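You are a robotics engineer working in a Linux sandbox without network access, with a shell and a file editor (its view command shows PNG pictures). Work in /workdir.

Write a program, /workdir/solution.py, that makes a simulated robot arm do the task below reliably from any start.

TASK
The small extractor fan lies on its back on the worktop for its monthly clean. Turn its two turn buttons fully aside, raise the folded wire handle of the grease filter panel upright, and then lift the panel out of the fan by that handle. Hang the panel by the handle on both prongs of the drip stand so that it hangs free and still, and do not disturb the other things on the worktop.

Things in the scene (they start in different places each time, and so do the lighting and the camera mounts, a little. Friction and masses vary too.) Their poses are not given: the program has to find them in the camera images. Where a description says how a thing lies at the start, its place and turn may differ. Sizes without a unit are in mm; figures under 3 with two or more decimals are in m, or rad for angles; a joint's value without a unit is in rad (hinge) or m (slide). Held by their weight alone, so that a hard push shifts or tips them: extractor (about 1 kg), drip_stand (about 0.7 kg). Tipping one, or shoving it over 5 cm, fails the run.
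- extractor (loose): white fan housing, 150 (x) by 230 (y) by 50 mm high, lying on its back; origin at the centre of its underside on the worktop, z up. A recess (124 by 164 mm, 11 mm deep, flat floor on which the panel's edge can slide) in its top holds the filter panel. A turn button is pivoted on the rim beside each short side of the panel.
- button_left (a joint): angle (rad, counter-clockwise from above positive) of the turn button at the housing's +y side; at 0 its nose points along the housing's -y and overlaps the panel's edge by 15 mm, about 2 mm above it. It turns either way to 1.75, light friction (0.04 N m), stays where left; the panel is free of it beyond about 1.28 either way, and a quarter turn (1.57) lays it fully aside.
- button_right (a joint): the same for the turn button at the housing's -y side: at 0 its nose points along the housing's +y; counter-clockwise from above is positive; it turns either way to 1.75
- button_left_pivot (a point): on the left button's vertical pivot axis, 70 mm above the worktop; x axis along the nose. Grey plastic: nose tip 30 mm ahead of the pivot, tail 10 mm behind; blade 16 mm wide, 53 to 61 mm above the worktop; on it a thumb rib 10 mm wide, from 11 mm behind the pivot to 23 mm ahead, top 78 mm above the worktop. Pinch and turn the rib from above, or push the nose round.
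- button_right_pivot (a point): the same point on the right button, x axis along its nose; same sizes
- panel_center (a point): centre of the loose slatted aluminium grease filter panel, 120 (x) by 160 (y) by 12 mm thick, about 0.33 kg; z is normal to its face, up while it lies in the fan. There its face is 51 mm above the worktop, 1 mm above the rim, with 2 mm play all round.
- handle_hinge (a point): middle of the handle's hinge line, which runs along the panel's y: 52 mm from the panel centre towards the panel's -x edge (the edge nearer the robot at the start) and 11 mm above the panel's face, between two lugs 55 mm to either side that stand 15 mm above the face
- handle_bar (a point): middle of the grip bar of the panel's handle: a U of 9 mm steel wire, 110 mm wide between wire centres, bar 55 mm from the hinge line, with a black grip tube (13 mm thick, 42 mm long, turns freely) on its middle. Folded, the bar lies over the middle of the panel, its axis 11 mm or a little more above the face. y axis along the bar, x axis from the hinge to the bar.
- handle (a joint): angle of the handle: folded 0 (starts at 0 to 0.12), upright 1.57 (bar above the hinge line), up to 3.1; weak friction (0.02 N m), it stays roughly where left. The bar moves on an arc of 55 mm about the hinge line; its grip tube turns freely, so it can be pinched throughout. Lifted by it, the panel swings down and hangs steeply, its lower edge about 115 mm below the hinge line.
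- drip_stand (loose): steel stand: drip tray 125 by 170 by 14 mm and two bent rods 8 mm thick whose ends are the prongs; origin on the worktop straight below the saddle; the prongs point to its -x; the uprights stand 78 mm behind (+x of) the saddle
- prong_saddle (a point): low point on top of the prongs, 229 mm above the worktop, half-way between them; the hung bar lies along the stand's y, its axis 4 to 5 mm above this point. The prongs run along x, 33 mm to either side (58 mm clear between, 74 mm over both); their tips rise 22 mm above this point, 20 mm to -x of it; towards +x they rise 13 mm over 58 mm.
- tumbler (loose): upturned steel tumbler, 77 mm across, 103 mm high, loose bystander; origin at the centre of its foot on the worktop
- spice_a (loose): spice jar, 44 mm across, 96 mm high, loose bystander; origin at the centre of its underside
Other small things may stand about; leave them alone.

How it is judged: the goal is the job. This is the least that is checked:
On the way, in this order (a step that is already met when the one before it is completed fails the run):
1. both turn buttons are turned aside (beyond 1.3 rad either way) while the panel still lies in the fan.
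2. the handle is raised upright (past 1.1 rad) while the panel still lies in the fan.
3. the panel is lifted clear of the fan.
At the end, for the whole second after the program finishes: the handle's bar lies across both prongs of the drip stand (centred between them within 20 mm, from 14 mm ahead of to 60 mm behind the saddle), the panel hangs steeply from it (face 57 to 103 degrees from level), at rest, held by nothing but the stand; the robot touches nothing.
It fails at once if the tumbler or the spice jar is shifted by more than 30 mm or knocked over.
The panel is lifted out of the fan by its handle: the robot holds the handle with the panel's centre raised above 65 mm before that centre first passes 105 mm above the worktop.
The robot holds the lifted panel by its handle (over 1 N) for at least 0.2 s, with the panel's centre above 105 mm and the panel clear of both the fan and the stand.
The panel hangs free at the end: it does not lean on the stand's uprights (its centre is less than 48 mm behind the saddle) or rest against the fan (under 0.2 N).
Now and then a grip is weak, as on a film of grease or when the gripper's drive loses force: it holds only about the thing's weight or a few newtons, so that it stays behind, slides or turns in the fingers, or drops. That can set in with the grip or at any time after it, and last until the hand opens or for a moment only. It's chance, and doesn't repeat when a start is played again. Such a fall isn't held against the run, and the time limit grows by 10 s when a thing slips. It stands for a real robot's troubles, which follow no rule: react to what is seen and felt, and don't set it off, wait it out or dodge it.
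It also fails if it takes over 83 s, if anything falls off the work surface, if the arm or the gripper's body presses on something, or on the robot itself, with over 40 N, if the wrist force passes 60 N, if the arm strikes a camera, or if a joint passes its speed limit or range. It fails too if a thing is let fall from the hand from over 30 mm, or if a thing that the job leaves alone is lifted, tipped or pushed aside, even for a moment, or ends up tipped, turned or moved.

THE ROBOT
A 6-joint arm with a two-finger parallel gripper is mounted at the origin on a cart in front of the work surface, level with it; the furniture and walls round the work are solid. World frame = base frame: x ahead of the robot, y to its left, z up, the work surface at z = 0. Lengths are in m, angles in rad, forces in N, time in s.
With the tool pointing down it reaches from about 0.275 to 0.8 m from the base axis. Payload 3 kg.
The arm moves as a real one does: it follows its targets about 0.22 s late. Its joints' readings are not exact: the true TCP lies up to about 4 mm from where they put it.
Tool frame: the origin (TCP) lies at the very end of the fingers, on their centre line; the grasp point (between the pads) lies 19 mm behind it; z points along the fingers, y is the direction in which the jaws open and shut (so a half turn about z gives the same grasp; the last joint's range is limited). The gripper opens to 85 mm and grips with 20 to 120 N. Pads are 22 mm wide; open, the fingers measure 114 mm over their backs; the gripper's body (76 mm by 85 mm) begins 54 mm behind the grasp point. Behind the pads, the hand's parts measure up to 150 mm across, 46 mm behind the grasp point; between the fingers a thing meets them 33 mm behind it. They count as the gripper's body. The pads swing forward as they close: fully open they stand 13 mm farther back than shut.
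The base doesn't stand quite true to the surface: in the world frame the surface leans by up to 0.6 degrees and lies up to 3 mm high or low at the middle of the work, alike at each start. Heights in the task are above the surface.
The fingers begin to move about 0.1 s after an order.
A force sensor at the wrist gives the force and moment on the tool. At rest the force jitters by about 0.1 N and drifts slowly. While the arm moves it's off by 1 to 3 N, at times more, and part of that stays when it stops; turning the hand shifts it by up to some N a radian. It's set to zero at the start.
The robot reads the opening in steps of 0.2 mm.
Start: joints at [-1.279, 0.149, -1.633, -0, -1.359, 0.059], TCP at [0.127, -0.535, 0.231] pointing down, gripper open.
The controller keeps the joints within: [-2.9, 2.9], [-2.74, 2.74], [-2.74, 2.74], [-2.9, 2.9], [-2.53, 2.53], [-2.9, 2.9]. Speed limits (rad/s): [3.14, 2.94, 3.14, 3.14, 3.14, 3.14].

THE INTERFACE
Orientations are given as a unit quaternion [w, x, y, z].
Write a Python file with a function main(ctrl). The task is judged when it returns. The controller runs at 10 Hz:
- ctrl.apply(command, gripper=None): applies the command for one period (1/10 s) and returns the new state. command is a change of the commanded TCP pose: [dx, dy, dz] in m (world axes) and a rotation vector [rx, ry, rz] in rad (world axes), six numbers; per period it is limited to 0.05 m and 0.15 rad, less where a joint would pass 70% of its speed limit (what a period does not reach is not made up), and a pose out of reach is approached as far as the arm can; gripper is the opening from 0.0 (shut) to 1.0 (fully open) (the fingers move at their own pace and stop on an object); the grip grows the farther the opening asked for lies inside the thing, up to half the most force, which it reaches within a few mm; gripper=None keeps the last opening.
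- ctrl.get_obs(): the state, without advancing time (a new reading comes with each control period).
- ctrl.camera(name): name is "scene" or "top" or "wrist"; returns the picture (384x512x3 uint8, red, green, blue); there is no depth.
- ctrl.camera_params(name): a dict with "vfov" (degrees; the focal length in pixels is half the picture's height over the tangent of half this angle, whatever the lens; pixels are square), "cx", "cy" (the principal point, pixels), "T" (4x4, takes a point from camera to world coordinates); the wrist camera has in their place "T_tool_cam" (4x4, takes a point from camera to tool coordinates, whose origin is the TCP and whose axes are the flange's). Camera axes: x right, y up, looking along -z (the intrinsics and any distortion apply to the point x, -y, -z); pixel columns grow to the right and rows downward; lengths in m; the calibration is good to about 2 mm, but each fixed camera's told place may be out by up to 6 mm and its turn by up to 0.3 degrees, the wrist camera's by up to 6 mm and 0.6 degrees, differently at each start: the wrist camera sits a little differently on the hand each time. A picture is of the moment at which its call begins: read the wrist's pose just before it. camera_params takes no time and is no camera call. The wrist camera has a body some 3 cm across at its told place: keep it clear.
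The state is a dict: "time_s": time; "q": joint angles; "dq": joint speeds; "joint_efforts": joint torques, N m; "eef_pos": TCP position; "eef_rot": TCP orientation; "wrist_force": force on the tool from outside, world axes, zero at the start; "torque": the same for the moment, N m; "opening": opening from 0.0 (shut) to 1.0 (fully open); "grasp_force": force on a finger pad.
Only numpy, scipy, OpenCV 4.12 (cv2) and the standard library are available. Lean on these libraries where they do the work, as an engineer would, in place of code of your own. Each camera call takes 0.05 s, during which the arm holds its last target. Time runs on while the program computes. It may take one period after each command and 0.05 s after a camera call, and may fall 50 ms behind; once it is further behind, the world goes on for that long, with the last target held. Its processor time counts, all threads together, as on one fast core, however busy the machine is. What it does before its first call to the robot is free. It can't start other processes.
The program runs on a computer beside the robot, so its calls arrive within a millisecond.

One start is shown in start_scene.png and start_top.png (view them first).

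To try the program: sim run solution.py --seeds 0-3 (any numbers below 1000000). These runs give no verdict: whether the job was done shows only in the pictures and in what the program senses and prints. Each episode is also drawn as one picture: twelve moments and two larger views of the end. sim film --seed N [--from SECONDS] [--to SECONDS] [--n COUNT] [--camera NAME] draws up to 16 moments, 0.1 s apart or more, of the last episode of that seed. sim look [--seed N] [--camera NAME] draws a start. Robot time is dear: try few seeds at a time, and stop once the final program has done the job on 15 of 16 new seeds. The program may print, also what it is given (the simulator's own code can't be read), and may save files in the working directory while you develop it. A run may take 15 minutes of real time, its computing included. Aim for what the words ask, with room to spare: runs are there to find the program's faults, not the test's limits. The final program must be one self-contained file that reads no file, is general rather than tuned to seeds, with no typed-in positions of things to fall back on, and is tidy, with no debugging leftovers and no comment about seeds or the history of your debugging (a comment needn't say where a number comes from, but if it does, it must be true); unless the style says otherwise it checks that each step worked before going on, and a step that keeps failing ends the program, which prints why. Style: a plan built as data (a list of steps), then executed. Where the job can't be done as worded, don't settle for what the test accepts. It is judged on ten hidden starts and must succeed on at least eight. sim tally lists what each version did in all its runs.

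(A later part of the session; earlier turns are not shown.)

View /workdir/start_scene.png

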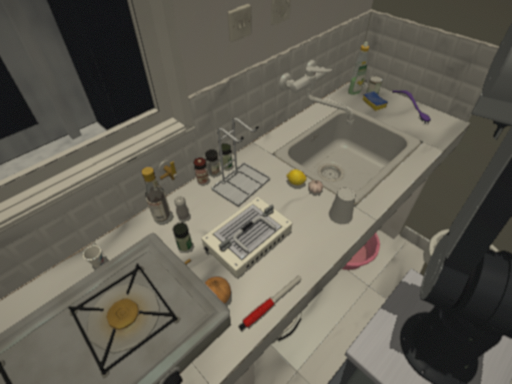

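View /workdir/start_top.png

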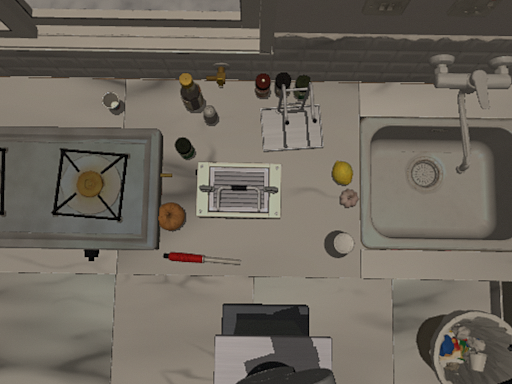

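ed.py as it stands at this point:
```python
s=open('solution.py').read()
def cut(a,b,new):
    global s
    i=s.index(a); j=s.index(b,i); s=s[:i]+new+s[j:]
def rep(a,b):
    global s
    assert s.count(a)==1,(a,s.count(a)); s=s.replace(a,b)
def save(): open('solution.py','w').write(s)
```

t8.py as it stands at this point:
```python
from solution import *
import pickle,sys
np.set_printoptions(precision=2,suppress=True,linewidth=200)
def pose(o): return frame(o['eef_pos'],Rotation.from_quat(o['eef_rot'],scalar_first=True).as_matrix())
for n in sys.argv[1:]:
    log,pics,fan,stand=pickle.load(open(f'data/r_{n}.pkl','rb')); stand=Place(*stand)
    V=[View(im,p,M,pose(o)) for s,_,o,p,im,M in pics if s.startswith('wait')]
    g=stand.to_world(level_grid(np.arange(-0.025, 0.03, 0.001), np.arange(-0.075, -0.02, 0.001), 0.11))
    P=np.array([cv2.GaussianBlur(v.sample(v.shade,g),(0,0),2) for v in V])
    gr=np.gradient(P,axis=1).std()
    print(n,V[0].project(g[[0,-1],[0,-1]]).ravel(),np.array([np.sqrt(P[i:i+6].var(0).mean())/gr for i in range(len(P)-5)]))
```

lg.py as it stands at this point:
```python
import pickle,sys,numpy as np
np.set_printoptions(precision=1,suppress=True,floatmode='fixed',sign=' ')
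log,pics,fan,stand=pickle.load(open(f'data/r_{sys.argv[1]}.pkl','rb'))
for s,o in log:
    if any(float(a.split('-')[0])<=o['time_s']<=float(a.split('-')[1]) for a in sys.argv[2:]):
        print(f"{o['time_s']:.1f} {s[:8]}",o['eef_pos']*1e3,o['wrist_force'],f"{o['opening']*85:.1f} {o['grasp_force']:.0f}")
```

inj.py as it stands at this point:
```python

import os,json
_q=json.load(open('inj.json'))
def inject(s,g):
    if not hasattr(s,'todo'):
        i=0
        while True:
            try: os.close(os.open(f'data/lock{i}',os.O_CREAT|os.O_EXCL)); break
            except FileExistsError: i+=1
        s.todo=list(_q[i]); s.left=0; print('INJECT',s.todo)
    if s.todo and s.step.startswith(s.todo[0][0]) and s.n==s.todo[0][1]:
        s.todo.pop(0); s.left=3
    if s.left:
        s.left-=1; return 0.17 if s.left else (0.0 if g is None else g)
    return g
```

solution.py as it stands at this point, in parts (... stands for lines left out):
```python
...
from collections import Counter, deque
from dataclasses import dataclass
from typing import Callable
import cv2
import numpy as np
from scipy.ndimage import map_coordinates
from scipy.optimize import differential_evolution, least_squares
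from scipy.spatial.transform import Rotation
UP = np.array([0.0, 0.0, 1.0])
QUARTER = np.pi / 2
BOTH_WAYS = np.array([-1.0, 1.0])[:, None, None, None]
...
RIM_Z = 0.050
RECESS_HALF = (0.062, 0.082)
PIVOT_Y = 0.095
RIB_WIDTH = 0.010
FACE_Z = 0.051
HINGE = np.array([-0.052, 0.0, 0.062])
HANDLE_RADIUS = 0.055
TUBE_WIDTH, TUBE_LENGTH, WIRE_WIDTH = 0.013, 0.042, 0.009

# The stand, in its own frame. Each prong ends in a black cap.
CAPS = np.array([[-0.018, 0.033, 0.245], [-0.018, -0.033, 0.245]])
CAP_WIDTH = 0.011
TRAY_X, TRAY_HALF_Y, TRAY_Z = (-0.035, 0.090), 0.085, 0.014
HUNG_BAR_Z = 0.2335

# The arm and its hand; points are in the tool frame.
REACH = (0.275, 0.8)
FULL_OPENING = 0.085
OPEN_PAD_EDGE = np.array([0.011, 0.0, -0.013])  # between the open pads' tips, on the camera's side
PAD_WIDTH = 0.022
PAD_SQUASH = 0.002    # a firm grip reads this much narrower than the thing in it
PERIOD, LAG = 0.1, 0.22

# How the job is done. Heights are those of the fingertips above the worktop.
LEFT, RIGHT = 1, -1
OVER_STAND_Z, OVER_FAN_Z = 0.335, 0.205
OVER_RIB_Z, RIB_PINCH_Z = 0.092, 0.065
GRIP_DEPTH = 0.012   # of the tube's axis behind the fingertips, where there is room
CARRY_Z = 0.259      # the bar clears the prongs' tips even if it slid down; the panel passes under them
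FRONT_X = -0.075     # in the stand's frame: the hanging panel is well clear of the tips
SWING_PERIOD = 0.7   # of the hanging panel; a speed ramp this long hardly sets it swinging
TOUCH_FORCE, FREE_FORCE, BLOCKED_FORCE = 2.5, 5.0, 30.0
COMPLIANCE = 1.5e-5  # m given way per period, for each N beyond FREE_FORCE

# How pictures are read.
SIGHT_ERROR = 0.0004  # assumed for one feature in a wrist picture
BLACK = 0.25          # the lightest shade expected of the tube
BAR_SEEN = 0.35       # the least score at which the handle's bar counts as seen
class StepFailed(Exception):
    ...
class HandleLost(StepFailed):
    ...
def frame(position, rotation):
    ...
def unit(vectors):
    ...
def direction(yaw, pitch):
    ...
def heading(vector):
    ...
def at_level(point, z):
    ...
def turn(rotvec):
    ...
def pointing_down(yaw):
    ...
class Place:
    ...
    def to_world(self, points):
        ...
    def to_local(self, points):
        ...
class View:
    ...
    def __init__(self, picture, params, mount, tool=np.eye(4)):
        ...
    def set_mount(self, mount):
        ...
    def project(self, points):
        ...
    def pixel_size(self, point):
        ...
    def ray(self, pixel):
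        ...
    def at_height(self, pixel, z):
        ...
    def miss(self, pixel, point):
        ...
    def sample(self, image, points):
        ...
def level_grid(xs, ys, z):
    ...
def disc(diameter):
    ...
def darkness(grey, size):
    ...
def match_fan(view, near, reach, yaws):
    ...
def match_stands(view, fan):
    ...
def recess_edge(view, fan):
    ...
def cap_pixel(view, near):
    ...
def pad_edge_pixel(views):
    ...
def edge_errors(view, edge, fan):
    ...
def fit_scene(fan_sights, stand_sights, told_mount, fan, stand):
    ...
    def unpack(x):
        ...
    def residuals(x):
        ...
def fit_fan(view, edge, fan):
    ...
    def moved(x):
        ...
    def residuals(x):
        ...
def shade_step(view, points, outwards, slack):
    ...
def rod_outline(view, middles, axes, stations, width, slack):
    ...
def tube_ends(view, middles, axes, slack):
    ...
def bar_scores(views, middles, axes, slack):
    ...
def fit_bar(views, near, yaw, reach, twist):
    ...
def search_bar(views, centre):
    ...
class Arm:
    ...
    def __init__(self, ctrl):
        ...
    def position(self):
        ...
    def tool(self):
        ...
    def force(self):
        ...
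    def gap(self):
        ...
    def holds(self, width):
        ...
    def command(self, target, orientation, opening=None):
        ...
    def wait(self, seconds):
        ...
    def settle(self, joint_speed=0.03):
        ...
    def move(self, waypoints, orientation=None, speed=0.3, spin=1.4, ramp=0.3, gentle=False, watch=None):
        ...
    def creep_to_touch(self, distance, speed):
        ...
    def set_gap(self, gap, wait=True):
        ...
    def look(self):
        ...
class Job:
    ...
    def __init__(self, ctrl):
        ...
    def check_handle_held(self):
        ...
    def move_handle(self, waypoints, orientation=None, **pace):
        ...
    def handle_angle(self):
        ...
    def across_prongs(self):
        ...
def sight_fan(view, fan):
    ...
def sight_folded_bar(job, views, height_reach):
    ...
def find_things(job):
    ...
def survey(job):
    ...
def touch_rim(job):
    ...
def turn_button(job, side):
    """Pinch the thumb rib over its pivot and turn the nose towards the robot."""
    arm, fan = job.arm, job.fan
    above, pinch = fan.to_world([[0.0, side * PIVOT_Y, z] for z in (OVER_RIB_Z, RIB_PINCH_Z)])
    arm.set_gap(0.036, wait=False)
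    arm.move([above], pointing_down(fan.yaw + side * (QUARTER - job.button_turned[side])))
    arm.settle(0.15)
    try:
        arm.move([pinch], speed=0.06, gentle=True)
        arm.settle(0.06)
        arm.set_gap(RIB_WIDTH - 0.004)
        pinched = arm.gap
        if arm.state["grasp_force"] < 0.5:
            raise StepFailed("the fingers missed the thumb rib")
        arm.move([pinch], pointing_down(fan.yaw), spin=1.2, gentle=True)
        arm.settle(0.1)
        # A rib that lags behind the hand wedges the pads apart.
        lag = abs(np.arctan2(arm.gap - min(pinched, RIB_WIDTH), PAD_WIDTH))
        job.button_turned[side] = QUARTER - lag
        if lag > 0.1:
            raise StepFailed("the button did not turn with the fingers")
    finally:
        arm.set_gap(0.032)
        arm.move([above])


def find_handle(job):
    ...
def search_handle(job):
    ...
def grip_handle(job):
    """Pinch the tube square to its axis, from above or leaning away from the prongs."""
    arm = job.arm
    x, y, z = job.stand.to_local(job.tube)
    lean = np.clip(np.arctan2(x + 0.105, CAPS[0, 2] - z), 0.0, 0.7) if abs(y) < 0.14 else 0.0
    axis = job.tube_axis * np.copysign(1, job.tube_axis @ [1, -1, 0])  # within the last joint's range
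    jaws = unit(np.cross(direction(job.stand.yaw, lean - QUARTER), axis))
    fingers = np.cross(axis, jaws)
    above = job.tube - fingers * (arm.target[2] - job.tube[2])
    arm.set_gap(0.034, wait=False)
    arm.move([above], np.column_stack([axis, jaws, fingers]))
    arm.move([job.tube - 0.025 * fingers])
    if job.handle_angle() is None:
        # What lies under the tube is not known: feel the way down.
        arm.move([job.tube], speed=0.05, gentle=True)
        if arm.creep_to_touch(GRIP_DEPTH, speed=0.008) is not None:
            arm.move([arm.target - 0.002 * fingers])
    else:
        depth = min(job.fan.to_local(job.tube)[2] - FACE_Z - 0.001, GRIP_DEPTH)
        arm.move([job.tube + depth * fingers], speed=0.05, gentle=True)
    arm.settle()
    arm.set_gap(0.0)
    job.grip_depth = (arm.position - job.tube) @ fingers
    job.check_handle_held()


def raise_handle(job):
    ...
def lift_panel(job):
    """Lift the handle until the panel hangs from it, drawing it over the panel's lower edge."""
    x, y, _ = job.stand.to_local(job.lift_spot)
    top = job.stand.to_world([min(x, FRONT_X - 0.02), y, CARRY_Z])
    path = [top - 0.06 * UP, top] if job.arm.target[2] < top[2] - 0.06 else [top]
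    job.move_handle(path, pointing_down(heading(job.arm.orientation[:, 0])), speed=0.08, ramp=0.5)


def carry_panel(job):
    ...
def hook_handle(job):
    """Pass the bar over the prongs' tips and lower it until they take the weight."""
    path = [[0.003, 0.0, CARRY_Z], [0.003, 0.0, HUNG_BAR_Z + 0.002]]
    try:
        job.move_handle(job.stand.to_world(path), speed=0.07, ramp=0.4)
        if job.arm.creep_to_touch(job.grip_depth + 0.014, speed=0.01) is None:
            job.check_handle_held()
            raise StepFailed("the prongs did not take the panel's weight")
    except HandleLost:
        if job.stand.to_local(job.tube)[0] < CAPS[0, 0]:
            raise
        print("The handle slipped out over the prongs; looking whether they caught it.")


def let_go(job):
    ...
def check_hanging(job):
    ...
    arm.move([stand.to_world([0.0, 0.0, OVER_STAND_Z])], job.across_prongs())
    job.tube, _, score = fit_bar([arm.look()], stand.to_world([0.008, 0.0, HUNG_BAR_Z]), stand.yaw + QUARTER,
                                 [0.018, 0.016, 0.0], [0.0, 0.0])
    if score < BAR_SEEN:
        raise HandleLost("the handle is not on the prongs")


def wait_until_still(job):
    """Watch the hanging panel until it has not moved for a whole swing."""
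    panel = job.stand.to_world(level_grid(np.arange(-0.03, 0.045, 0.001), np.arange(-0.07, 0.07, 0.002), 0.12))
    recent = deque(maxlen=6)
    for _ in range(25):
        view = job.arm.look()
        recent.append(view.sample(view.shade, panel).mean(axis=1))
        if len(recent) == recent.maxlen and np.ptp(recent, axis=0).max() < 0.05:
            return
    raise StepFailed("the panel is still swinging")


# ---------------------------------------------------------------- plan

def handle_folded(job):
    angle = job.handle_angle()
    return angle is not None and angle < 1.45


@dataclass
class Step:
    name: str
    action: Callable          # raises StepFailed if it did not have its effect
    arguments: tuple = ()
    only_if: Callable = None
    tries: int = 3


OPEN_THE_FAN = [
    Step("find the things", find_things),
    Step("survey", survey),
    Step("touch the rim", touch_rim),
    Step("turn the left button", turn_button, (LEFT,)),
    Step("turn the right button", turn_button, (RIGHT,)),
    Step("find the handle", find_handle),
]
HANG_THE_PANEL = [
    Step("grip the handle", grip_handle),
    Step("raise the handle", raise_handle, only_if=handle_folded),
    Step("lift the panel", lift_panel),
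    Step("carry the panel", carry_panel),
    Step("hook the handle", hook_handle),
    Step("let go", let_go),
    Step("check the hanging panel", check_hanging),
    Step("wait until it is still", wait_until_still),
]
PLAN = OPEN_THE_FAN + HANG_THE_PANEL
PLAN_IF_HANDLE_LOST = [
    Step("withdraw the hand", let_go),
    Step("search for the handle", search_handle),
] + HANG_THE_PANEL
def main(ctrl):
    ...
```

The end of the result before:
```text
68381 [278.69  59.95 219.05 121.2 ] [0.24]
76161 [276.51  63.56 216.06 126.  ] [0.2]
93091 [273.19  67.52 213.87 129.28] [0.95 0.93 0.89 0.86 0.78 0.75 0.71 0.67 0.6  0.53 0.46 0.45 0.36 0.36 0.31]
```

```bash
cd /workdir; python3 - <<'E'
from ed import *
cut("def wait_until_still","# ---------------------------------------------------------------- plan",'''def wait_until_still(job):
    """Watch the panel's slats, on the camera's side, until they stand still for two swings."""
    side = np.sign(job.arm.orientation[1, 0])
    cell = 0.001
    slats = level_grid(np.arange(-0.025, 0.03, cell), side * np.arange(0.02, 0.075, cell), 0.11)
    recent = deque(maxlen=8)
    for _ in range(50):
        view = job.arm.look()
        recent.append(cv2.GaussianBlur(view.sample(view.shade, job.stand.to_world(slats)), (0, 0), 2))
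        sway = np.sqrt(np.var(recent, axis=0).mean()) / np.gradient(recent[-1], cell, axis=0).std()
        if len(recent) == recent.maxlen and sway < 0.00025:
            return
    raise StepFailed("the panel hangs on the stand but still seems to swing")


''')
rep('wait_until_still),','wait_until_still, tries=1),')
rep("SWING_PERIOD = 0.7","SWING_PERIOD = 0.6")
rep("speed=0.08, ramp=0.5)","speed=0.08, ramp=SWING_PERIOD)")
rep('''        arm.set_gap(RIB_WIDTH - 0.004)
        pinched = arm.gap
        if arm.state["grasp_force"] < 0.5:
''','''        arm.set_gap(0.0)
        pinched = arm.gap
        if pinched < RIB_WIDTH / 2:
''')
save()
E
cat solution.py harness.py > dev.py; sim run dev.py --seeds 8-13 | cut -c1-170
```

```text
seed 8: ran (43.89 s, 0.49 s of it while the program computed)
  peaks (forces smoothed over 0.04 s; joint_speed as a share of its limit): {'wrist_N': 17.87, 'joint_speed': 0.46}
  printed:
      0.0 find the things        F  0.0 fz  0.0 gap 85.0 
     10.3 survey                 F  2.5 fz -0.2 gap 85.0 fan [480.   77.1   1.3] 0.081 stand [668.5  58.   -1.3] -0.111
     14.0 touch the rim          F 11.9 fz -0.9 gap  0.0 fan [480.   77.1   3. ] 0.081 stand [668.5  58.    0.4] -0.111
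     18.6 turn the left button   F 18.1 fz -0.5 gap 32.1 
     24.3 turn the right button  F 14.7 fz -0.3 gap 32.1 
     26.5 find the handle        F  2.3 fz  0.2 gap 85.0 fan [480.4  76.4   3. ] 0.075 stand [668.5  58.    0.4] -0.111 tube [ 4.5 -0.8 63. ] [-0.0753  0.9972  0.    ] d 
     29.1 grip the handle        F  2.0 fz -0.3 gap 10.6  tube [ 4.6 -1.2 63. ] [-0.0753  0.9972  0.    ] d 10.3
     31.1 raise the handle       F  3.1 fz -2.3 gap 10.6 
     33.8 lift the panel         F  4.0 fz -3.5 gap 10.6 
     35.4 carry the panel        F  4.8 fz -3.1 gap 10.6 
     38.9 hook the handle        F  5.1 fz  4.5 gap 10.6  bar [  3.   -0.  236.3]
     40.2 let go                 F  4.6 fz  0.6 gap 33.9 
     40.8 check the hanging pane F  0.8 fz -0.2 gap 85.0  bar [  3.6   1.4 233.5]
     42.4 wait until it is still F  0.5 fz -0.2 gap 85.0 
    The panel hangs on the drip stand.
    data/r_67252.pkl
seed 9: ran (44.58 s, 0.53 s of it while the program computed)
  peaks (forces smoothed over 0.04 s; joint_speed as a share of its limit): {'wrist_N': 19.23, 'joint_speed': 0.46}
  printed:
      0.0 find the things        F  0.0 fz  0.0 gap 85.0 
     10.3 survey                 F  2.7 fz -0.1 gap 85.0 fan [474.   -4.1   0.7] -0.211 stand [626.1 -10.3  -2.6] -0.128
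     13.9 touch the rim          F 11.3 fz  0.3 gap  0.0 fan [474.   -4.1   2.8] -0.211 stand [626.1 -10.3  -0.6] -0.128
     18.5 turn the left button   F 19.7 fz -0.2 gap 32.1 
     24.2 turn the right button  F 17.6 fz -1.0 gap 32.1 
     26.4 find the handle        F  1.9 fz -0.2 gap 85.0 fan [474.3  -4.7   2.8] -0.219 stand [626.1 -10.3  -0.6] -0.128 tube [ 4.5  0.8 67.4] [0.2174 0.9761 0.    ] d 0.
     29.0 grip the handle        F  1.7 fz -0.3 gap 10.6  tube [ 4.6  0.6 67.4] [0.2174 0.9761 0.    ] d 11.4
     30.9 raise the handle       F  3.6 fz -2.8 gap 10.6 
     33.6 lift the panel         F  5.3 fz -5.1 gap 10.6 
     34.9 carry the panel        F  5.5 fz -5.1 gap 10.6 
     38.5 hook the handle        F  5.4 fz  4.8 gap 10.6  bar [  3.2  -0.2 236.7]
     39.8 let go                 F  5.5 fz -0.3 gap 33.9 
     40.6 check the hanging pane F  0.5 fz -0.4 gap 85.0  bar [  3.9   0.8 233.5]
     43.1 wait until it is still F  0.6 fz -0.5 gap 85.0 
    The panel hangs on the drip stand.
    data/r_65982.pkl
seed 10: ran (49.17 s, 0.52 s of it while the program computed)
  peaks (forces smoothed over 0.04 s; joint_speed as a share of its limit): {'wrist_N': 19.32, 'joint_speed': 0.46}
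  printed:
      0.0 find the things        F  0.0 fz  0.0 gap 85.0 
     10.2 survey                 F  2.8 fz -0.1 gap 85.0 fan [495.8  43.5   0.8] 0.180 stand [667.2  -9.5  -3.3] -0.043
     13.8 touch the rim          F 11.9 fz -1.5 gap  0.0 fan [495.8  43.5   2.9] 0.180 stand [667.2  -9.5  -1.2] -0.043
     18.4 turn the left button   F 19.3 fz -0.1 gap 32.1 
     24.1 turn the right button  F 15.8 fz -0.1 gap 32.1 
     26.3 find the handle        F  1.9 fz -0.1 gap 85.0 fan [496.2  42.6   2.9] 0.179 stand [667.2  -9.5  -1.2] -0.043 tube [ 3.1 -0.6 66.9] [-0.1776  0.9841  0.    ] d 
     28.9 grip the handle        F  1.6 fz  0.2 gap 10.6  tube [ 3.2 -1.  66.9] [-0.1776  0.9841  0.    ] d 11.3
     30.8 raise the handle       F  3.0 fz -2.9 gap 10.6 
     33.5 lift the panel         F  5.0 fz -4.3 gap 10.6 
     35.0 carry the panel        F  5.6 fz -4.5 gap 10.6 
     38.5 hook the handle        F  5.3 fz  3.7 gap 10.6  bar [  3.   -0.  237.4]
     39.8 let go                 F  4.3 fz -0.1 gap 33.9 
     40.6 check the hanging pane F  0.7 fz  0.2 gap 85.0  bar [  4.3   1.7 233.5]
     47.6 wait until it is still F  0.4 fz -0.1 gap 85.0 
    The panel hangs on the drip stand.
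    data/r_80993.pkl
seed 11: ran (45.67 s, 0.57 s of it while the program computed)
  peaks (forces smoothed over 0.04 s; joint_speed as a share of its limit): {'wrist_N': 16.12, 'joint_speed': 0.46}
  printed:
      0.0 find the things        F  0.0 fz  0.0 gap 85.0 
     10.5 survey                 F  3.2 fz -0.1 gap 85.0 fan [521.8  36.9   1.2] 0.332 stand [698.  -73.2  -3.1] -0.034
     14.3 touch the rim          F 16.3 fz -1.1 gap  0.0 fan [521.8  36.9   2.8] 0.332 stand [698.  -73.2  -1.6] -0.034
     18.9 turn the left button   F 16.2 fz  0.4 gap 32.1 
     24.6 turn the right button  F 16.2 fz -0.3 gap 32.1 
     26.8 find the handle        F  2.0 fz  0.3 gap 85.0 fan [523.3  36.6   2.8] 0.328 stand [698.  -73.2  -1.6] -0.034 tube [ 4.1 -1.5 65.5] [-0.3224  0.9466  0.    ] d 
     29.4 grip the handle        F  2.4 fz  0.3 gap 10.6  tube [ 4.  -1.9 65.5] [-0.3224  0.9466  0.    ] d 11.4
     31.4 raise the handle       F  2.6 fz -2.5 gap 10.6 
     34.1 lift the panel         F  4.6 fz -3.9 gap 10.6 
     35.9 carry the panel        F  5.9 fz -3.6 gap 10.6 
     39.4 hook the handle        F  5.6 fz  5.0 gap 10.6  bar [  3.1  -0.4 237.7]
     40.7 let go                 F  5.1 fz  0.3 gap 33.9 
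     41.5 check the hanging pane F  0.8 fz  0.2 gap 85.0  bar [  3.    1.7 233.5]
     44.2 wait until it is still F  0.4 fz  0.3 gap 85.0 
    The panel hangs on the drip stand.
    data/r_69298.pkl
seed 12: ran (44.9 s, 0.5 s of it while the program computed)
  peaks (forces smoothed over 0.04 s; joint_speed as a share of its limit): {'wrist_N': 17.67, 'joint_speed': 0.46}
  printed:
      0.0 find the things        F  0.0 fz  0.0 gap 85.0 
     10.4 survey                 F  3.5 fz  0.2 gap 85.0 fan [484.2  51.6   1.7] -0.222 stand [691.1 -10.7  -2.7] 0.064
     14.2 touch the rim          F 11.5 fz -0.4 gap  0.0 fan [484.2  51.6   3. ] -0.222 stand [691.1 -10.7  -1.5] 0.064
     18.8 turn the left button   F 16.8 fz -0.0 gap 32.1 
     24.5 turn the right button  F 18.6 fz -0.6 gap 32.1 
     26.7 find the handle        F  2.3 fz  0.5 gap 85.0 fan [484.4  50.6   3. ] -0.226 stand [691.1 -10.7  -1.5] 0.064 tube [ 2.  -0.6 63.9] [0.2243 0.9745 0.    ] d 0.0
     29.2 grip the handle        F  1.9 fz  0.3 gap 10.6  tube [ 2.2 -0.8 63.9] [0.2243 0.9745 0.    ] d 11.2
     31.2 raise the handle       F  4.1 fz -2.3 gap 10.6 
     34.0 lift the panel         F  4.3 fz -3.6 gap 10.6 
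     35.8 carry the panel        F  4.6 fz -3.7 gap 10.6 
     39.2 hook the handle        F  4.4 fz  4.0 gap 10.6  bar [  3.1  -0.3 237.2]
     40.5 let go                 F  4.1 fz  0.3 gap 33.9 
     41.4 check the hanging pane F  1.0 fz  0.4 gap 85.0  bar [  3.3   1.2 233.5]
     43.5 wait until it is still F  0.6 fz  0.3 gap 85.0 
    The panel hangs on the drip stand.
    data/r_72971.pkl
seed 13: ran (43.95 s, 0.5 s of it while the program computed)
  peaks (forces smoothed over 0.04 s; joint_speed as a share of its limit): {'wrist_N': 17.98, 'joint_speed': 0.46}
  printed:
      0.0 find the things        F  0.0 fz  0.0 gap 85.0 
     10.5 survey                 F  3.5 fz  0.4 gap 85.0 fan [468.4 -11.8  -0.9] -0.446 stand [692.   35.1  -2.5] 0.093
     13.8 touch the rim          F 11.5 fz -0.2 gap  0.0 fan [468.4 -11.8   2.7] -0.446 stand [692.   35.1   1.1] 0.093
     18.4 turn the left button   F 17.7 fz -0.8 gap 32.1 
     24.2 turn the right button  F 17.2 fz -0.5 gap 32.1 
     26.4 find the handle        F  2.2 fz  0.2 gap 85.0 fan [469.  -12.8   2.7] -0.453 stand [692.   35.1   1.1] 0.093 tube [ 3.8  0.7 67.3] [0.4378 0.8991 0.    ] d 0.0
     29.1 grip the handle        F  2.3 fz -0.2 gap 10.6  tube [ 4.   0.5 67.3] [0.4378 0.8991 0.    ] d 11.3
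     30.9 raise the handle       F  4.6 fz  3.9 gap 10.6 
     33.6 lift the panel         F  4.6 fz -4.0 gap 10.6 
     35.5 carry the panel        F  4.8 fz -3.7 gap 10.6 
     39.0 hook the handle        F  4.4 fz  2.7 gap 10.6  bar [  3.1   0.  236.3]
     40.4 let go                 F  2.7 fz  0.9 gap 33.9 
     41.0 check the hanging pane F  0.8 fz  0.1 gap 85.0  bar [  4.4   1.  233.5]
     42.5 wait until it is still F  0.7 fz  0.0 gap 85.0 
    The panel hangs on the drip stand.
    data/r_92139.pkl
seed 8 drawn, picture: /workdir/pics/film_17_8.png
seed 9 drawn, picture: /workdir/pics/film_17_9.png
seed 10 drawn, picture: /workdir/pics/film_17_10.png
seed 11 drawn, picture: /workdir/pics/film_17_11.png
seed 12 drawn, picture: /workdir/pics/film_17_12.png
seed 13 drawn, picture: /workdir/pics/film_17_13.png
6 run
```

```bash
cd /workdir; python3 t8.py 67252 65982 80993 69298 72971 92139; python3 lg.py 80993 33.4-38.8; python3 -c "
import cv2,numpy as np
I=[cv2.imread(f'pics/film_17_{i}.png')[675:,:600] for i in range(8,14)]
cv2.imwrite('m.png',np.vstack([np.hstack(I[:3]),np.hstack(I[3:])]))"
```

View /workdir/m.png

```text
67252 [276.14  67.01 216.56 128.38] [0.35 0.3  0.27 0.24 0.18]
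65982 [279.52  63.57 219.37 125.62] [0.67 0.67 0.55 0.52 0.46 0.42 0.41 0.33 0.32 0.26 0.27 0.22]
80993 [269.94  69.02 210.9  129.77] [1.37 1.4  1.33 1.38 1.34 1.28 1.29 1.25 1.29 1.18 1.2  1.13 1.14 1.09 1.03 1.   0.98 0.99 0.9  0.93 0.85 0.87 0.81 0.79 0.77 0.72 0.72 0.62 0.62 0.51 0.51 0.45 0.43 0.43 0.37 0.36 0.3  0.29 0.27
 0.2  0.23 0.23]
69298 [278.49  70.05 219.02 130.84] [0.65 0.63 0.58 0.51 0.5  0.42 0.42 0.33 0.33 0.26 0.24 0.23 0.19]
72971 [273.45  61.92 212.91 124.17] [0.39 0.4  0.36 0.37 0.35 0.29 0.24 0.21 0.19]
92139 [281.37  62.46 221.03 124.48] [0.27 0.22 0.21 0.21]
33.5 lift the [ 496.2   42.1  255.9] [-0.2  0.1 -4.3] 10.6 58
33.6 carry th [ 496.4   42.1  257.4] [-0.1 -0.2 -4.7] 10.6 58
33.7 carry th [ 497.1   42.2  258.7] [ 0.4  0.1 -4.6] 10.6 58
33.8 carry th [ 499.4   42.6  261.5] [-0.3 -0.4 -4.5] 10.6 58
33.9 carry th [ 503.4   42.1  262.5] [-0.3  0.5 -4.7] 10.6 58
34.0 carry th [ 509.3   38.7  261.1] [-0.9  0.7 -4.0] 10.6 58
34.1 carry th [ 517.2   33.6  259.7] [-0.3 -0.5 -4.8] 10.6 58
34.2 carry th [ 527.2   27.7  259.2] [-1.2  0.4 -3.7] 10.6 58
34.3 carry th [ 538.4   21.5  259.0] [-1.2  0.0 -3.4] 10.6 58
34.4 carry th [ 550.1   15.4  258.9] [-0.7 -0.0 -4.3] 10.6 58
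34.5 carry th [ 561.3    9.6  258.8] [ 0.7 -0.2 -3.7] 10.6 58
34.6 carry th [ 571.0    4.5  258.6] [-0.4 -0.1 -4.2] 10.6 58
34.7 carry th [ 578.6    0.3  258.3] [ 0.2 -0.4 -5.6] 10.6 58
34.8 carry th [584.5  -2.8 258.2] [ 0.1 -0.2 -4.8] 10.6 58
34.9 carry th [588.6  -4.9 258.2] [-0.6 -0.5 -4.4] 10.6 58
35.0 carry th [590.7  -6.0 258.2] [-0.1  0.1 -4.5] 10.6 58
35.1 hook the [591.7  -6.4 258.3] [ 0.2 -0.4 -4.5] 10.6 58
35.2 hook the [592.7  -6.6 258.6] [-0.4 -0.3 -4.1] 10.6 58
35.3 hook the [594.7  -6.7 258.8] [-0.3  0.0 -4.8] 10.6 58
35.4 hook the [598.2  -6.9 258.8] [-0.6  0.3 -4.6] 10.6 58
35.5 hook the [603.3  -7.2 258.7] [-0.1  0.2 -4.9] 10.6 58
35.6 hook the [609.4  -7.5 258.6] [-0.0 -0.6 -4.2] 10.6 58
35.7 hook the [616.0  -7.8 258.5] [ 0.1  0.2 -4.3] 10.6 58
35.8 hook the [622.6  -8.0 258.5] [ 0.7 -0.2 -5.2] 10.6 58
35.9 hook the [629.3  -8.4 258.5] [ 0.3 -0.5 -4.8] 10.6 58
36.0 hook the [636.0  -8.6 258.5] [ 0.1  0.2 -4.3] 10.6 58
36.1 hook the [642.6  -8.9 258.5] [ 0.1  0.1 -4.2] 10.6 58
36.2 hook the [649.4  -9.2 258.4] [-0.5  1.0 -3.9] 10.6 58
36.3 hook the [655.9  -9.5 258.1] [-0.8  0.2 -4.1] 10.6 59
36.4 hook the [661.5  -9.7 256.8] [ 0.8  0.3 -4.9] 10.6 59
36.5 hook the [665.2  -9.9 254.1] [ 0.4  0.4 -4.8] 10.6 59
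36.6 hook the [666.1 -10.1 249.9] [ 0.2 -0.3 -4.8] 10.6 58
36.7 hook the [669.0 -10.1 246.5] [ 0.6 -0.4 -4.6] 10.6 58
36.8 hook the [671.7 -10.0 244.5] [-0.0 -0.3 -4.1] 10.6 59
36.9 hook the [671.6 -10.0 240.9] [-0.7  0.2 -4.8] 10.6 59
37.0 hook the [670.8 -10.0 237.6] [-0.4 -0.0 -4.8] 10.6 58
37.1 hook the [670.6 -10.1 236.3] [ 0.3 -0.1 -4.5] 10.6 58
37.2 hook the [670.6  -9.9 235.7] [ 0.4 -0.5 -4.4] 10.6 59
37.3 hook the [670.5  -9.6 235.1] [-0.0  0.1 -3.9] 10.6 58
37.4 hook the [670.3  -9.6 234.1] [ 0.0 -0.1 -4.2] 10.6 58
37.5 hook the [670.2  -9.6 233.0] [-0.2 -0.2 -4.2] 10.6 58
37.6 hook the [670.2  -9.6 231.9] [-0.6  0.1 -4.7] 10.6 59
37.7 hook the [670.2  -9.6 230.9] [ 0.1  0.1 -4.6] 10.6 59
37.8 hook the [670.3  -9.6 229.9] [-0.3  0.3 -4.4] 10.6 59
37.9 hook the [670.3  -9.6 228.9] [ 0.2  0.2 -4.3] 10.6 59
38.0 hook the [670.3  -9.6 228.0] [ 0.1  0.4 -4.7] 10.6 58
38.1 hook the [670.2  -9.6 226.9] [-0.3 -0.1 -4.7] 10.6 58
38.2 hook the [670.2  -9.6 225.9] [-0.4 -0.2 -4.6] 10.6 58
38.3 hook the [670.2  -9.6 225.1] [-1.5  0.2  0.5] 10.6 59
38.4 hook the [670.2  -9.6 225.0] [-2.4  0.1  3.8] 10.6 59
38.5 hook the [670.2  -9.7 224.9] [-2.3  0.1  3.7] 10.6 59
38.6 let go [670.2  -9.6 225.0] [-2.2  0.1  3.7] 10.6 59
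38.7 let go [670.2  -9.6 224.9] [-0.1 -0.1 -0.1] 23.8 0
38.8 let go [670.2  -9.6 224.9] [-0.2 -0.1 -0.1] 33.9 0
```

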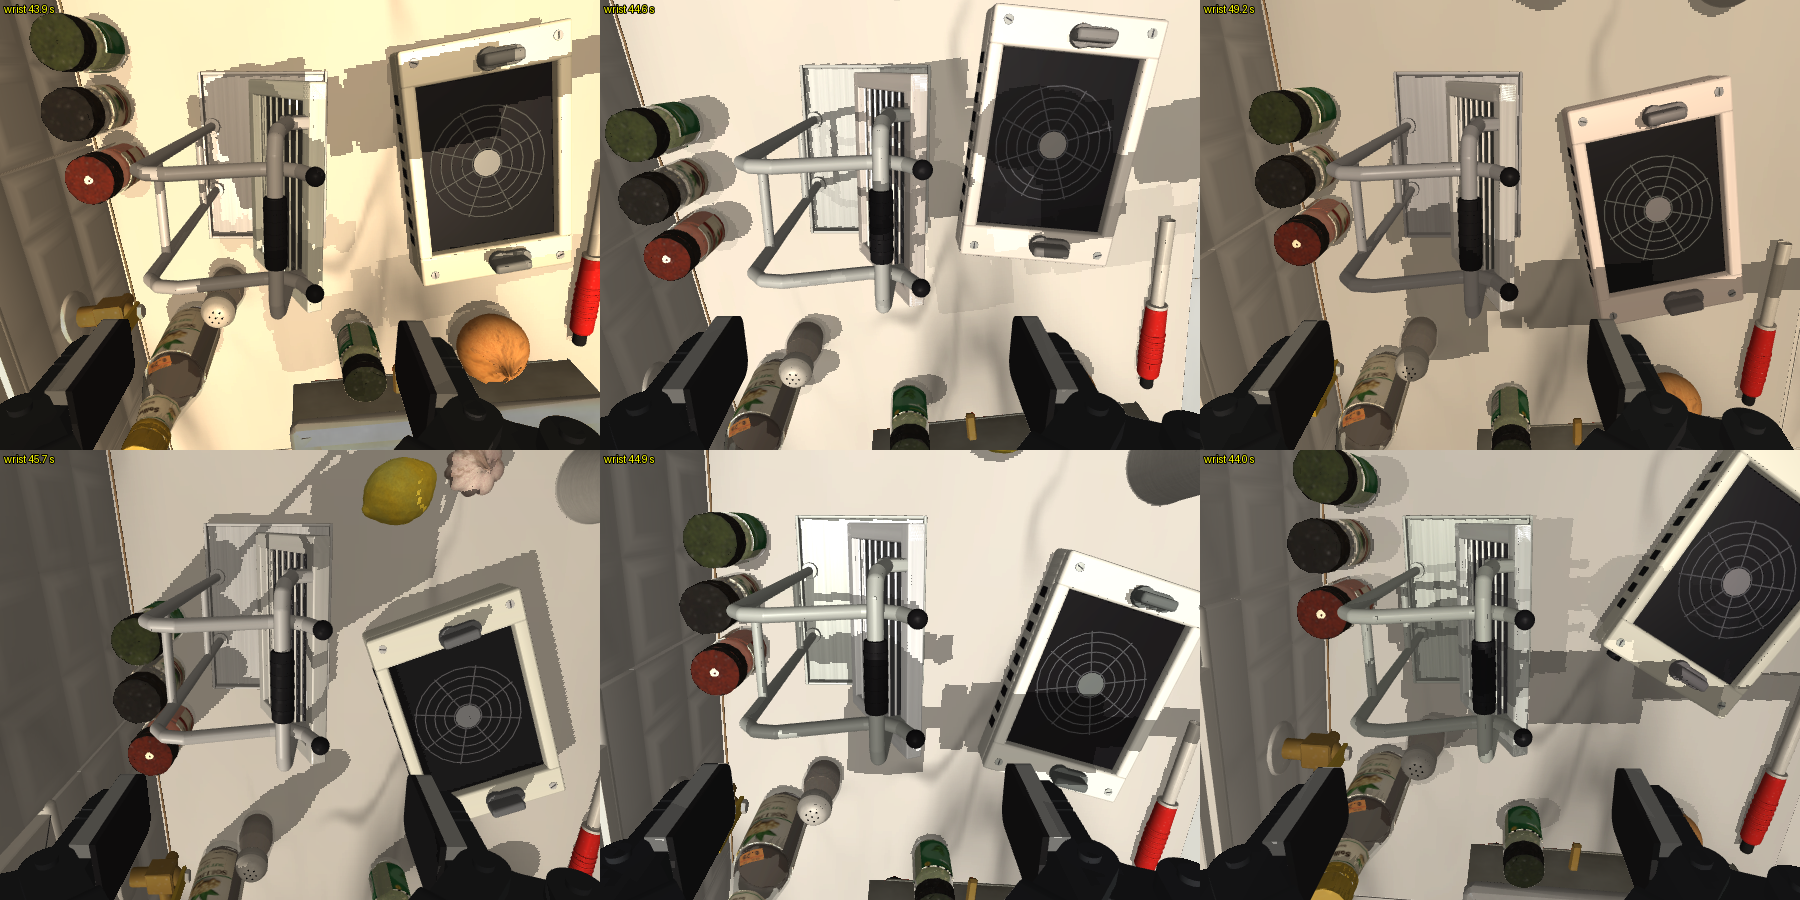

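```bash
cd /workdir; python3 - <<'E'
from ed import *
rep('''    path = [[0.003, 0.0, CARRY_Z], [0.003, 0.0, HUNG_BAR_Z + 0.002]]
    try:
        job.move_handle(job.stand.to_world(path), speed=0.07, ramp=0.4)
''','''    try:
        for height in (CARRY_Z, HUNG_BAR_Z + 0.003):
            job.move_handle([job.stand.to_world([0.0, 0.0, height])], speed=0.06, ramp=SWING_PERIOD)
''')
s=__import__('ed'); s.s=s.s.replace("0.033, 0.245]","0.033, 0.244]")
rep("CARRY_Z = 0.259","CARRY_Z = 0.260")
save()
E
echo '[[["turn the left",37],["hook",22]],[["carry",11]],[["hook",10]],[["raise",3],["lift",6],["carry",14]]]' > inj.json; sed -i 's/s.left=3/s.left=5/; s/return 0.17 if/return 0.18 if/' inj.py; rm -f data/lock*; cat solution.py harness.py inj.py > dev_inj.py; sim run dev_inj.py --seeds 3,16,20,25 | cut -c1-190 | grep -v "find the th\|survey  \|touch the rim  "
```

```text
seed 3: ran (53.1 s, 0.4 s of it while the program computed)
  peaks (forces smoothed over 0.04 s; joint_speed as a share of its limit): {'wrist_N': 19.02, 'joint_speed': 0.46}
  printed:
    INJECT [['turn the left', 37], ['hook', 22]]
     18.7 turn the left button   F 17.8 fz-10.6 gap  8.1 
    At 18.7 s 'turn the left button' failed: the button did not turn with the fingers.
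     22.4 turn the left button   F 19.7 fz -1.0 gap 32.1 
     28.1 turn the right button  F 18.4 fz -0.9 gap 32.1 
     30.3 find the handle        F  1.7 fz -0.3 gap 85.0 fan [532.2 106.2   3.2] 0.116 stand [ 695.3 -119.    -1.4] 0.002 tube [ 4.3 -2.2 65.9] [-0.1161  0.9932  0.    ] d 0.0
     32.9 grip the handle        F  6.0 fz  5.9 gap 10.4  tube [ 4.5 -2.6 65.9] [-0.1161  0.9932  0.    ] d 11.2
     34.9 raise the handle       F 16.7 fz 15.5 gap 10.4 
     37.5 lift the panel         F 16.2 fz -3.6 gap 10.4 
     40.0 carry the panel        F  4.6 fz -3.5 gap 10.4 
    The handle slipped out over the prongs; looking whether they caught it.
     42.4 hook the handle        F  4.2 fz -0.3 gap 15.2  bar [ -0.3  -0.4 271.4]
     42.5 let go                 F  0.7 fz  0.6 gap 15.2 
    At 42.5 s 'let go' failed: the fingers did not open.
     43.8 let go                 F  1.8 fz  1.3 gap 33.9 
     44.1 check the hanging pane F  0.4 fz -0.2 gap 85.0  bar [  9.    3.  233.5]
     51.6 wait until it is still F  0.4 fz -0.3 gap 85.0 
    At 51.6 s 'wait until it is still' failed: the panel hangs on the stand but still seems to swing.
    Giving up, as 'wait until it is still' keeps failing.
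    data/r_93294.pkl
seed 16: ran (57.08 s, 1.33 s of it while the program computed)
  peaks (forces smoothed over 0.04 s; joint_speed as a share of its limit): {'wrist_N': 16.61, 'joint_speed': 0.45}
  printed:
    INJECT [['raise', 3], ['lift', 6], ['carry', 14]]
     18.8 turn the left button   F 17.1 fz -0.4 gap 32.1 
     24.5 turn the right button  F 15.9 fz -0.7 gap 32.1 
     26.8 find the handle        F  1.7 fz  0.1 gap 85.0 fan [512.1  90.1   3.2] -0.235 stand [684.3 -46.3   1.5] 0.111 tube [ 4.2 -1.  65.5] [0.2324 0.9726 0.    ] d 0.0
     29.4 grip the handle        F  2.9 fz -0.2 gap 10.6  tube [ 4.4 -1.2 65.5] [0.2324 0.9726 0.    ] d 11.3
     29.8 raise the handle       F  1.8 fz -1.1 gap 15.2 
    At 29.8 s 'raise the handle' failed: the handle is not in the fingers.
     30.0 withdraw the hand      F  0.9 fz  0.7 gap 15.2 
    At 30.0 s 'withdraw the hand' failed: the fingers did not open.
     31.9 withdraw the hand      F  2.2 fz  0.3 gap 33.9 
     35.4 search for the handle  F  2.1 fz -0.1 gap 85.0 fan [512.1  90.1   3.2] -0.235 stand [684.3 -46.3   1.5] 0.111 tube [ 3.3 -0.7 65.4] [ 0.2482  0.9644 -0.0915] d 11.3
     39.4 grip the handle        F  2.8 fz  0.3 gap 10.6  tube [ 3.5 -1.  65.5] [ 0.2482  0.9644 -0.0915] d 11.3
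     41.4 raise the handle       F  4.0 fz -2.0 gap 10.6 
     42.1 lift the panel         F  2.9 fz  0.3 gap 15.2 
    At 42.1 s 'lift the panel' failed: the handle is not in the fingers.
     42.3 withdraw the hand      F  0.7 fz  0.3 gap 15.2 
    At 42.3 s 'withdraw the hand' failed: the fingers did not open.
     43.9 withdraw the hand      F  1.9 fz  0.1 gap 33.9 
     47.3 search for the handle  F  2.2 fz  0.1 gap 85.0 fan [512.1  90.1   3.2] -0.235 stand [684.3 -46.3   1.5] 0.111 tube [-46.2   1.9 112.2] [0.2375 0.9672 0.09  ] d 11.3
     51.2 grip the handle        F  7.5 fz  6.9 gap 10.9  tube [-46.    1.8 112.2] [0.2375 0.9672 0.09  ] d 11.2
     54.0 lift the panel         F  7.0 fz -2.9 gap 10.9 
     55.5 carry the panel        F  4.7 fz -0.8 gap 15.2 
    At 55.5 s 'carry the panel' failed: the handle is not in the fingers.
     55.7 withdraw the hand      F  1.0 fz  0.1 gap 15.2 
    At 55.7 s 'withdraw the hand' failed: the fingers did not open.
    Giving up, as 'withdraw the hand' keeps failing.
    data/r_65836.pkl
seed 20: ran (61.76 s, 0.81 s of it while the program computed)
  peaks (forces smoothed over 0.04 s; joint_speed as a share of its limit): {'wrist_N': 17.82, 'joint_speed': 0.46}
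  printed:
    INJECT [['hook', 10]]
     19.3 turn the left button   F 16.7 fz -0.3 gap 32.1 
     25.0 turn the right button  F 18.2 fz -0.2 gap 32.1 
     27.2 find the handle        F  1.8 fz -0.0 gap 85.0 fan [458.5  95.6   3.2] -0.158 stand [654.6  52.9   0.5] -0.039 tube [ 4.6  1.6 64.3] [0.1572 0.9876 0.    ] d 0.0
     29.8 grip the handle        F  2.3 fz -0.1 gap 10.6  tube [ 4.8  1.5 64.3] [0.1572 0.9876 0.    ] d 11.3
     31.8 raise the handle       F  4.1 fz -2.6 gap 10.6 
     34.5 lift the panel         F  4.5 fz -3.9 gap 10.6 
     36.2 carry the panel        F  4.5 fz -3.6 gap 10.6 
     37.3 hook the handle        F  4.2 fz  0.4 gap 15.2  bar [-37.5  -0.  272.3]
    At 37.3 s 'hook the handle' failed: the handle is not in the fingers.
     37.5 withdraw the hand      F  0.7 fz -0.3 gap 15.2 
    At 37.5 s 'withdraw the hand' failed: the fingers did not open.
     38.6 withdraw the hand      F  1.3 fz  0.0 gap 33.9 
     41.8 search for the handle  F  1.9 fz  0.0 gap 85.0 fan [458.5  95.6   3.2] -0.158 stand [654.6  52.9   0.5] -0.039 tube [ 67.1 -27.4  62.2] [ 0.0234  0.9927 -0.1183] d 11.3
     47.2 grip the handle        F 10.9 fz 10.6 gap 10.9  tube [ 67.4 -27.8  62.3] [ 0.0234  0.9927 -0.1183] d 12.1
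     50.5 lift the panel         F 11.1 fz -3.6 gap 10.6 
     51.4 carry the panel        F  4.0 fz -3.3 gap 10.6 
     55.9 hook the handle        F  3.9 fz  1.5 gap 10.6  bar [  0.5   0.2 238.1]
     57.2 let go                 F  2.4 fz  0.1 gap 33.9 
     57.6 check the hanging pane F  1.3 fz -0.0 gap 85.0  bar [  0.5  -2.6 233.5]
     60.3 wait until it is still F  0.4 fz  0.1 gap 85.0 
    The panel hangs on the drip stand.
    data/r_98409.pkl
seed 25: ran (61.03 s, 0.88 s of it while the program computed)
  peaks (forces smoothed over 0.04 s; joint_speed as a share of its limit): {'wrist_N': 55.9, 'joint_speed': 0.46}
  printed:
    INJECT [['carry', 11]]
     18.6 turn the left button   F 19.9 fz -0.5 gap 32.1 
     24.3 turn the right button  F 16.9 fz -0.4 gap 32.1 
     26.5 find the handle        F  1.7 fz  0.0 gap 85.0 fan [484.4  17.8   2.7] 0.142 stand [683.8 -29.7  -0.6] 0.119 tube [ 3.2  0.5 67.4] [-0.1413  0.99    0.    ] d 0.0
     29.1 grip the handle        F  1.5 fz  0.1 gap 10.6  tube [ 3.3  0.3 67.4] [-0.1413  0.99    0.    ] d 11.3
     31.0 raise the handle       F  3.2 fz -2.1 gap 10.6 
     33.7 lift the panel         F  4.2 fz -3.0 gap 10.6 
     34.9 carry the panel        F  4.6 fz  1.2 gap 15.2 
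    At 34.9 s 'carry the panel' failed: the handle is not in the fingers.
     35.1 withdraw the hand      F  1.0 fz  0.4 gap 15.2 
    At 35.1 s 'withdraw the hand' failed: the fingers did not open.
     36.3 withdraw the hand      F  1.4 fz  1.2 gap 33.9 
     39.6 search for the handle  F  1.9 fz  0.0 gap 85.0 fan [484.4  17.8   2.7] 0.142 stand [683.8 -29.7  -0.6] 0.119 tube [ 79.1 -77.3  57.1] [-0.1987  0.9785 -0.0549] d 11.3
     45.5 grip the handle        F 56.7 fz 53.0 gap 11.1  tube [ 77.7 -78.3  57.2] [-0.1987  0.9785 -0.0549] d 8.1
     45.8 lift the panel         F 54.7 fz 26.0 gap 10.9 
    At 45.8 s 'lift the panel' failed: the hand is blocked.
     49.1 lift the panel         F 19.3 fz -2.8 gap 10.6 
     50.2 carry the panel        F  3.9 fz -3.1 gap 10.6 
     54.9 hook the handle        F  3.8 fz  0.9 gap 10.6  bar [  0.6  -0.3 232.1]
     56.2 let go                 F  1.7 fz  0.6 gap 33.9 
     56.6 check the hanging pane F  1.0 fz  0.3 gap 85.0  bar [  2.2   1.1 233.5]
     59.6 wait until it is still F  0.3 fz  0.1 gap 85.0 
    The panel hangs on the drip stand.
    data/r_73798.pkl
seed 3 drawn, picture: /workdir/pics/film_21_3.png
seed 16 drawn, picture: /workdir/pics/film_21_16.png
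seed 20 drawn, picture: /workdir/pics/film_21_20.png
seed 25 drawn, picture: /workdir/pics/film_21_25.png
4 run
```

```bash
cd /workdir; python3 lg.py 73798 43.8-45.9; echo; python3 lg.py 98409 46.3-47.3 55.2-56; echo; python3 lg.py 93294 17.4-19.5 32.3-35; python3 t8.py 93294 98409 73798; sim film --seed 3 --from 42 --to 53 --n 12 --camera wrist
```

```text
43.9 grip the [573.7 -48.0  55.7] [-0.2 -0.1  0.3] 33.9 0
44.0 grip the [573.7 -48.0  54.9] [ 0.1  0.2  0.3] 33.9 0
44.1 grip the [573.7 -48.1  54.1] [-0.1  0.1 -0.0] 33.9 0
44.2 grip the [573.7 -48.1  53.3] [-0.3  0.2  0.3] 33.9 0
44.3 grip the [573.7 -48.2  52.5] [-0.1 -0.1  0.6] 33.9 0
44.4 grip the [573.7 -48.2  51.7] [-0.5 -0.1  1.0] 33.9 0
44.5 grip the [573.8 -48.3  51.3] [-1.8  1.1  9.1] 33.9 4
44.6 grip the [573.8 -48.3  51.1] [-2.8  2.0 13.3] 33.9 7
44.7 grip the [573.8 -48.3  51.1] [-2.7  2.0 13.3] 33.9 7
44.8 grip the [573.8 -48.3  51.2] [-2.7  2.0 13.3] 33.9 7
44.9 grip the [573.8 -48.3  51.2] [-2.7  1.9 13.4] 33.9 7
45.0 grip the [573.8 -48.3  51.2] [-2.7  2.0 13.4] 33.9 7
45.1 grip the [573.8 -48.3  51.2] [-2.6  1.9 13.3] 33.9 7
45.2 grip the [573.8 -48.3  51.1] [-2.9  1.9 13.4] 33.9 7
45.3 grip the [572.9 -48.8  51.5] [-14.2   0.7  47.5] 21.0 23
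45.4 grip the [572.4 -49.2  51.8] [-13.8   1.9  55.0] 11.1 79
45.5 grip the [572.4 -49.2  51.8] [-13.7   1.5  53.0] 11.1 78
45.6 lift the [572.4 -49.2  51.8] [-13.7   1.5  52.9] 11.1 78
45.7 lift the [572.4 -49.1  51.9] [-13.4   1.4  47.6] 10.9 76
45.8 lift the [572.6 -49.2  52.2] [-7.5  3.6 26.0] 10.9 68
45.9 lift the [572.6 -49.4  52.3] [-4.5  4.9 18.1] 10.9 66

46.3 grip the [ 520.5   56.6   56.4] [ 0.1  0.2  0.1] 33.9 0
46.4 grip the [ 520.5   56.5   55.6] [ 0.0  0.5  0.1] 33.9 0
46.5 grip the [ 520.5   56.4   54.8] [ 0.0  0.2  0.0] 33.9 0
46.6 grip the [ 520.5   56.3   54.0] [ 0.2  0.2  0.2] 33.9 0
46.7 grip the [ 520.4   56.2   53.3] [-0.1 -0.2  0.0] 33.9 0
46.8 grip the [ 520.4   56.1   53.2] [-0.1  0.0  0.1] 33.9 0
46.9 grip the [ 520.4   56.1   53.2] [-0.1  0.1  0.1] 33.9 0
47.0 grip the [ 520.4   56.1   53.2] [ 0.0  0.1  0.0] 20.8 0
47.1 grip the [ 520.6   56.1   53.4] [  2.8   0.2  10.6] 10.9 62
47.2 grip the [ 520.6   56.1   53.4] [  2.8   0.3  10.6] 10.9 62
55.2 hook the [ 654.6   53.0  231.5] [ 0.2  0.1 -3.3] 10.6 58
55.3 hook the [ 654.6   53.0  230.5] [ 0.1 -0.2 -3.3] 10.6 58
55.4 hook the [ 654.6   53.0  229.5] [ 0.1  0.1 -3.9] 10.6 58
55.5 hook the [ 654.7   53.0  228.5] [ 0.2  0.1 -3.5] 10.6 58
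55.6 hook the [ 654.7   53.0  227.6] [ 0.6  0.1 -2.1] 10.6 59
55.7 hook the [ 655.0   53.0  227.0] [ 1.3 -0.3 -0.3] 10.6 59
55.8 hook the [ 655.2   53.0  226.4] [ 1.8  0.1  0.9] 10.6 59
55.9 hook the [ 655.2   53.0  226.4] [ 1.7 -0.0  1.5] 10.6 59

17.4 turn the [ 520.7  201.4   69.4] [-4.9  3.7 13.0] 8.1 62
17.5 turn the [ 520.7  201.4   69.4] [-5.3  4.6 13.2] 8.1 62
17.6 turn the [ 520.7  201.4   69.4] [-5.3  6.7 13.6] 8.1 62
17.7 turn the [ 520.7  201.4   69.4] [-2.2  6.9 13.6] 8.1 62
17.8 turn the [ 520.8  201.4   69.4] [-2.1  6.5 13.1] 8.1 62
17.9 turn the [ 520.7  201.4   69.4] [-3.4  7.0 11.9] 8.1 62
18.0 turn the [ 520.8  201.5   69.4] [-2.4  7.7 12.4] 8.1 62
18.1 turn the [ 520.5  201.1   69.1] [-0.6 -0.3  0.0] 15.2 0
18.2 turn the [ 520.3  201.1   69.0] [ 0.1 -0.6 -0.1] 15.2 0
18.3 turn the [ 520.3  201.1   68.9] [ 0.2 -0.0 -0.0] 15.2 0
18.4 turn the [ 520.3  201.1   68.9] [-0.0 -0.3 -0.0] 15.2 0
18.5 turn the [ 520.3  201.2   69.2] [-1.5  2.8  0.3] 8.1 62
18.6 turn the [ 519.4  200.6   70.7] [ 1.0  0.1 -8.6] 8.1 61
18.7 turn the [ 517.0  199.5   75.4] [ -0.4  -0.3 -10.6] 8.1 61
18.8 turn the [ 516.0  199.2   82.4] [ -0.7  -0.8 -11.3] 8.1 62
18.9 turn the [ 519.0  200.0   90.8] [ 0.3  0.3  0.3] 21.2 0
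19.0 turn the [ 520.9  200.8   95.0] [-0.3  0.1  0.1] 35.3 0
19.1 turn the [ 520.6  200.6   95.4] [-0.5 -0.1 -0.6] 36.0 0
19.2 turn the [ 520.4  200.6   95.5] [ 0.2 -0.3 -0.6] 36.0 0
19.3 turn the [ 520.3  200.5   95.6] [ 0.4 -0.0 -0.4] 36.0 0
19.4 turn the [ 520.3  200.5   95.7] [ 0.1 -0.8 -0.5] 36.0 0
19.5 turn the [ 520.3  200.5   95.7] [ 0.0 -0.6 -0.7] 36.0 0
32.4 grip the [ 536.7  104.2   60.2] [-0.1 -0.4 -0.3] 33.9 0
32.5 grip the [ 536.7  104.2   58.7] [-0.1 -0.3 -0.1] 33.9 0
32.5 grip the [ 536.8  104.2   58.2] [-0.2 -0.3 -0.3] 33.9 0
32.6 grip the [ 536.9  104.2   58.0] [-0.1 -0.3 -0.1] 20.8 0
32.8 grip the [ 536.9  104.2   57.9] [-0.7 -0.3  5.9] 10.4 59
32.9 grip the [ 536.9  104.2   57.9] [-0.8 -0.5  5.9] 10.4 59
33.0 raise th [ 536.9  104.2   57.9] [-0.7 -0.5  6.0] 10.4 59
33.0 raise th [ 537.0  104.2   57.9] [-0.7 -0.5  5.9] 10.4 59
33.1 raise th [ 536.9  104.2   57.9] [-0.7 -0.5  5.8] 10.4 59
33.2 raise th [ 536.4  104.1   58.5] [ 1.1  0.3 -1.4] 10.4 59
33.4 raise th [ 534.6  103.6   63.2] [ 0.6 -1.3 -0.7] 10.4 59
33.5 raise th [ 533.6  103.4   70.0] [ 0.3 -0.0 -1.0] 10.4 59
33.5 raise th [ 532.0  103.0   76.1] [ 0.5 -0.1 -0.1] 10.4 59
33.6 raise th [ 529.8  102.4   81.4] [ 1.0  1.4 -0.9] 10.4 59
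33.8 raise th [ 527.1  101.7   86.1] [ 1.4  0.5 -0.7] 10.4 59
33.9 raise th [ 524.1  101.0   90.3] [ 0.6  5.1 -0.4] 10.4 59
34.0 raise th [ 520.9  100.1   94.3] [ 1.4  3.4 -0.2] 10.4 59
34.0 raise th [ 517.2   99.2   97.8] [ 2.3  3.6  1.2] 10.4 59
34.1 raise th [ 512.7   98.7  100.7] [ 4.5 -1.9  4.0] 10.4 59
34.2 raise th [ 508.7   98.7  103.7] [ 5.4 -3.1  5.5] 10.4 59
34.4 raise th [ 504.4   98.6  106.3] [ 5.8 -3.9  7.6] 10.4 60
34.5 raise th [ 499.9   98.1  108.3] [ 5.9 -4.8 10.5] 10.4 60
34.5 raise th [ 495.3   97.6  110.1] [ 5.9 -5.1 12.8] 10.4 60
34.6 raise th [ 490.9   97.1  111.3] [ 4.8 -4.9 14.3] 10.4 60
34.8 raise th [ 487.5   96.7  111.9] [ 3.6 -5.3 15.2] 10.4 60
34.9 raise th [ 485.6   96.4  112.2] [ 3.2 -5.3 15.5] 10.4 60
35.0 lift the [ 484.7   96.3  112.3] [ 3.1 -5.2 15.0] 10.4 60
93294 [275.04  63.7  214.84 125.85] [2.25 2.2  2.23 2.22 2.32 2.33 2.18 2.22 2.11 2.22 2.07 2.14 2.1  2.19 2.18 2.05 2.06 1.93 1.97 1.83 1.98 1.92 2.07 2.04 2.   1.99 1.93 1.96 1.75 1.76 1.6  1.7  1.62 1.72 1.7  1.77 1.78 1.63 1.64
 1.48 1.56 1.46 1.47 1.4  1.47]
98409 [275.2   64.56 215.02 126.85] [0.49 0.47 0.45 0.42 0.43 0.34 0.34 0.31 0.29 0.27 0.22 0.21 0.2 ]
73798 [269.73  65.83 210.27 127.83] [0.58 0.56 0.51 0.48 0.43 0.4  0.39 0.34 0.35 0.28 0.32 0.3  0.23 0.2  0.2 ]
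picture: /workdir/pics/part_1_3.png
```

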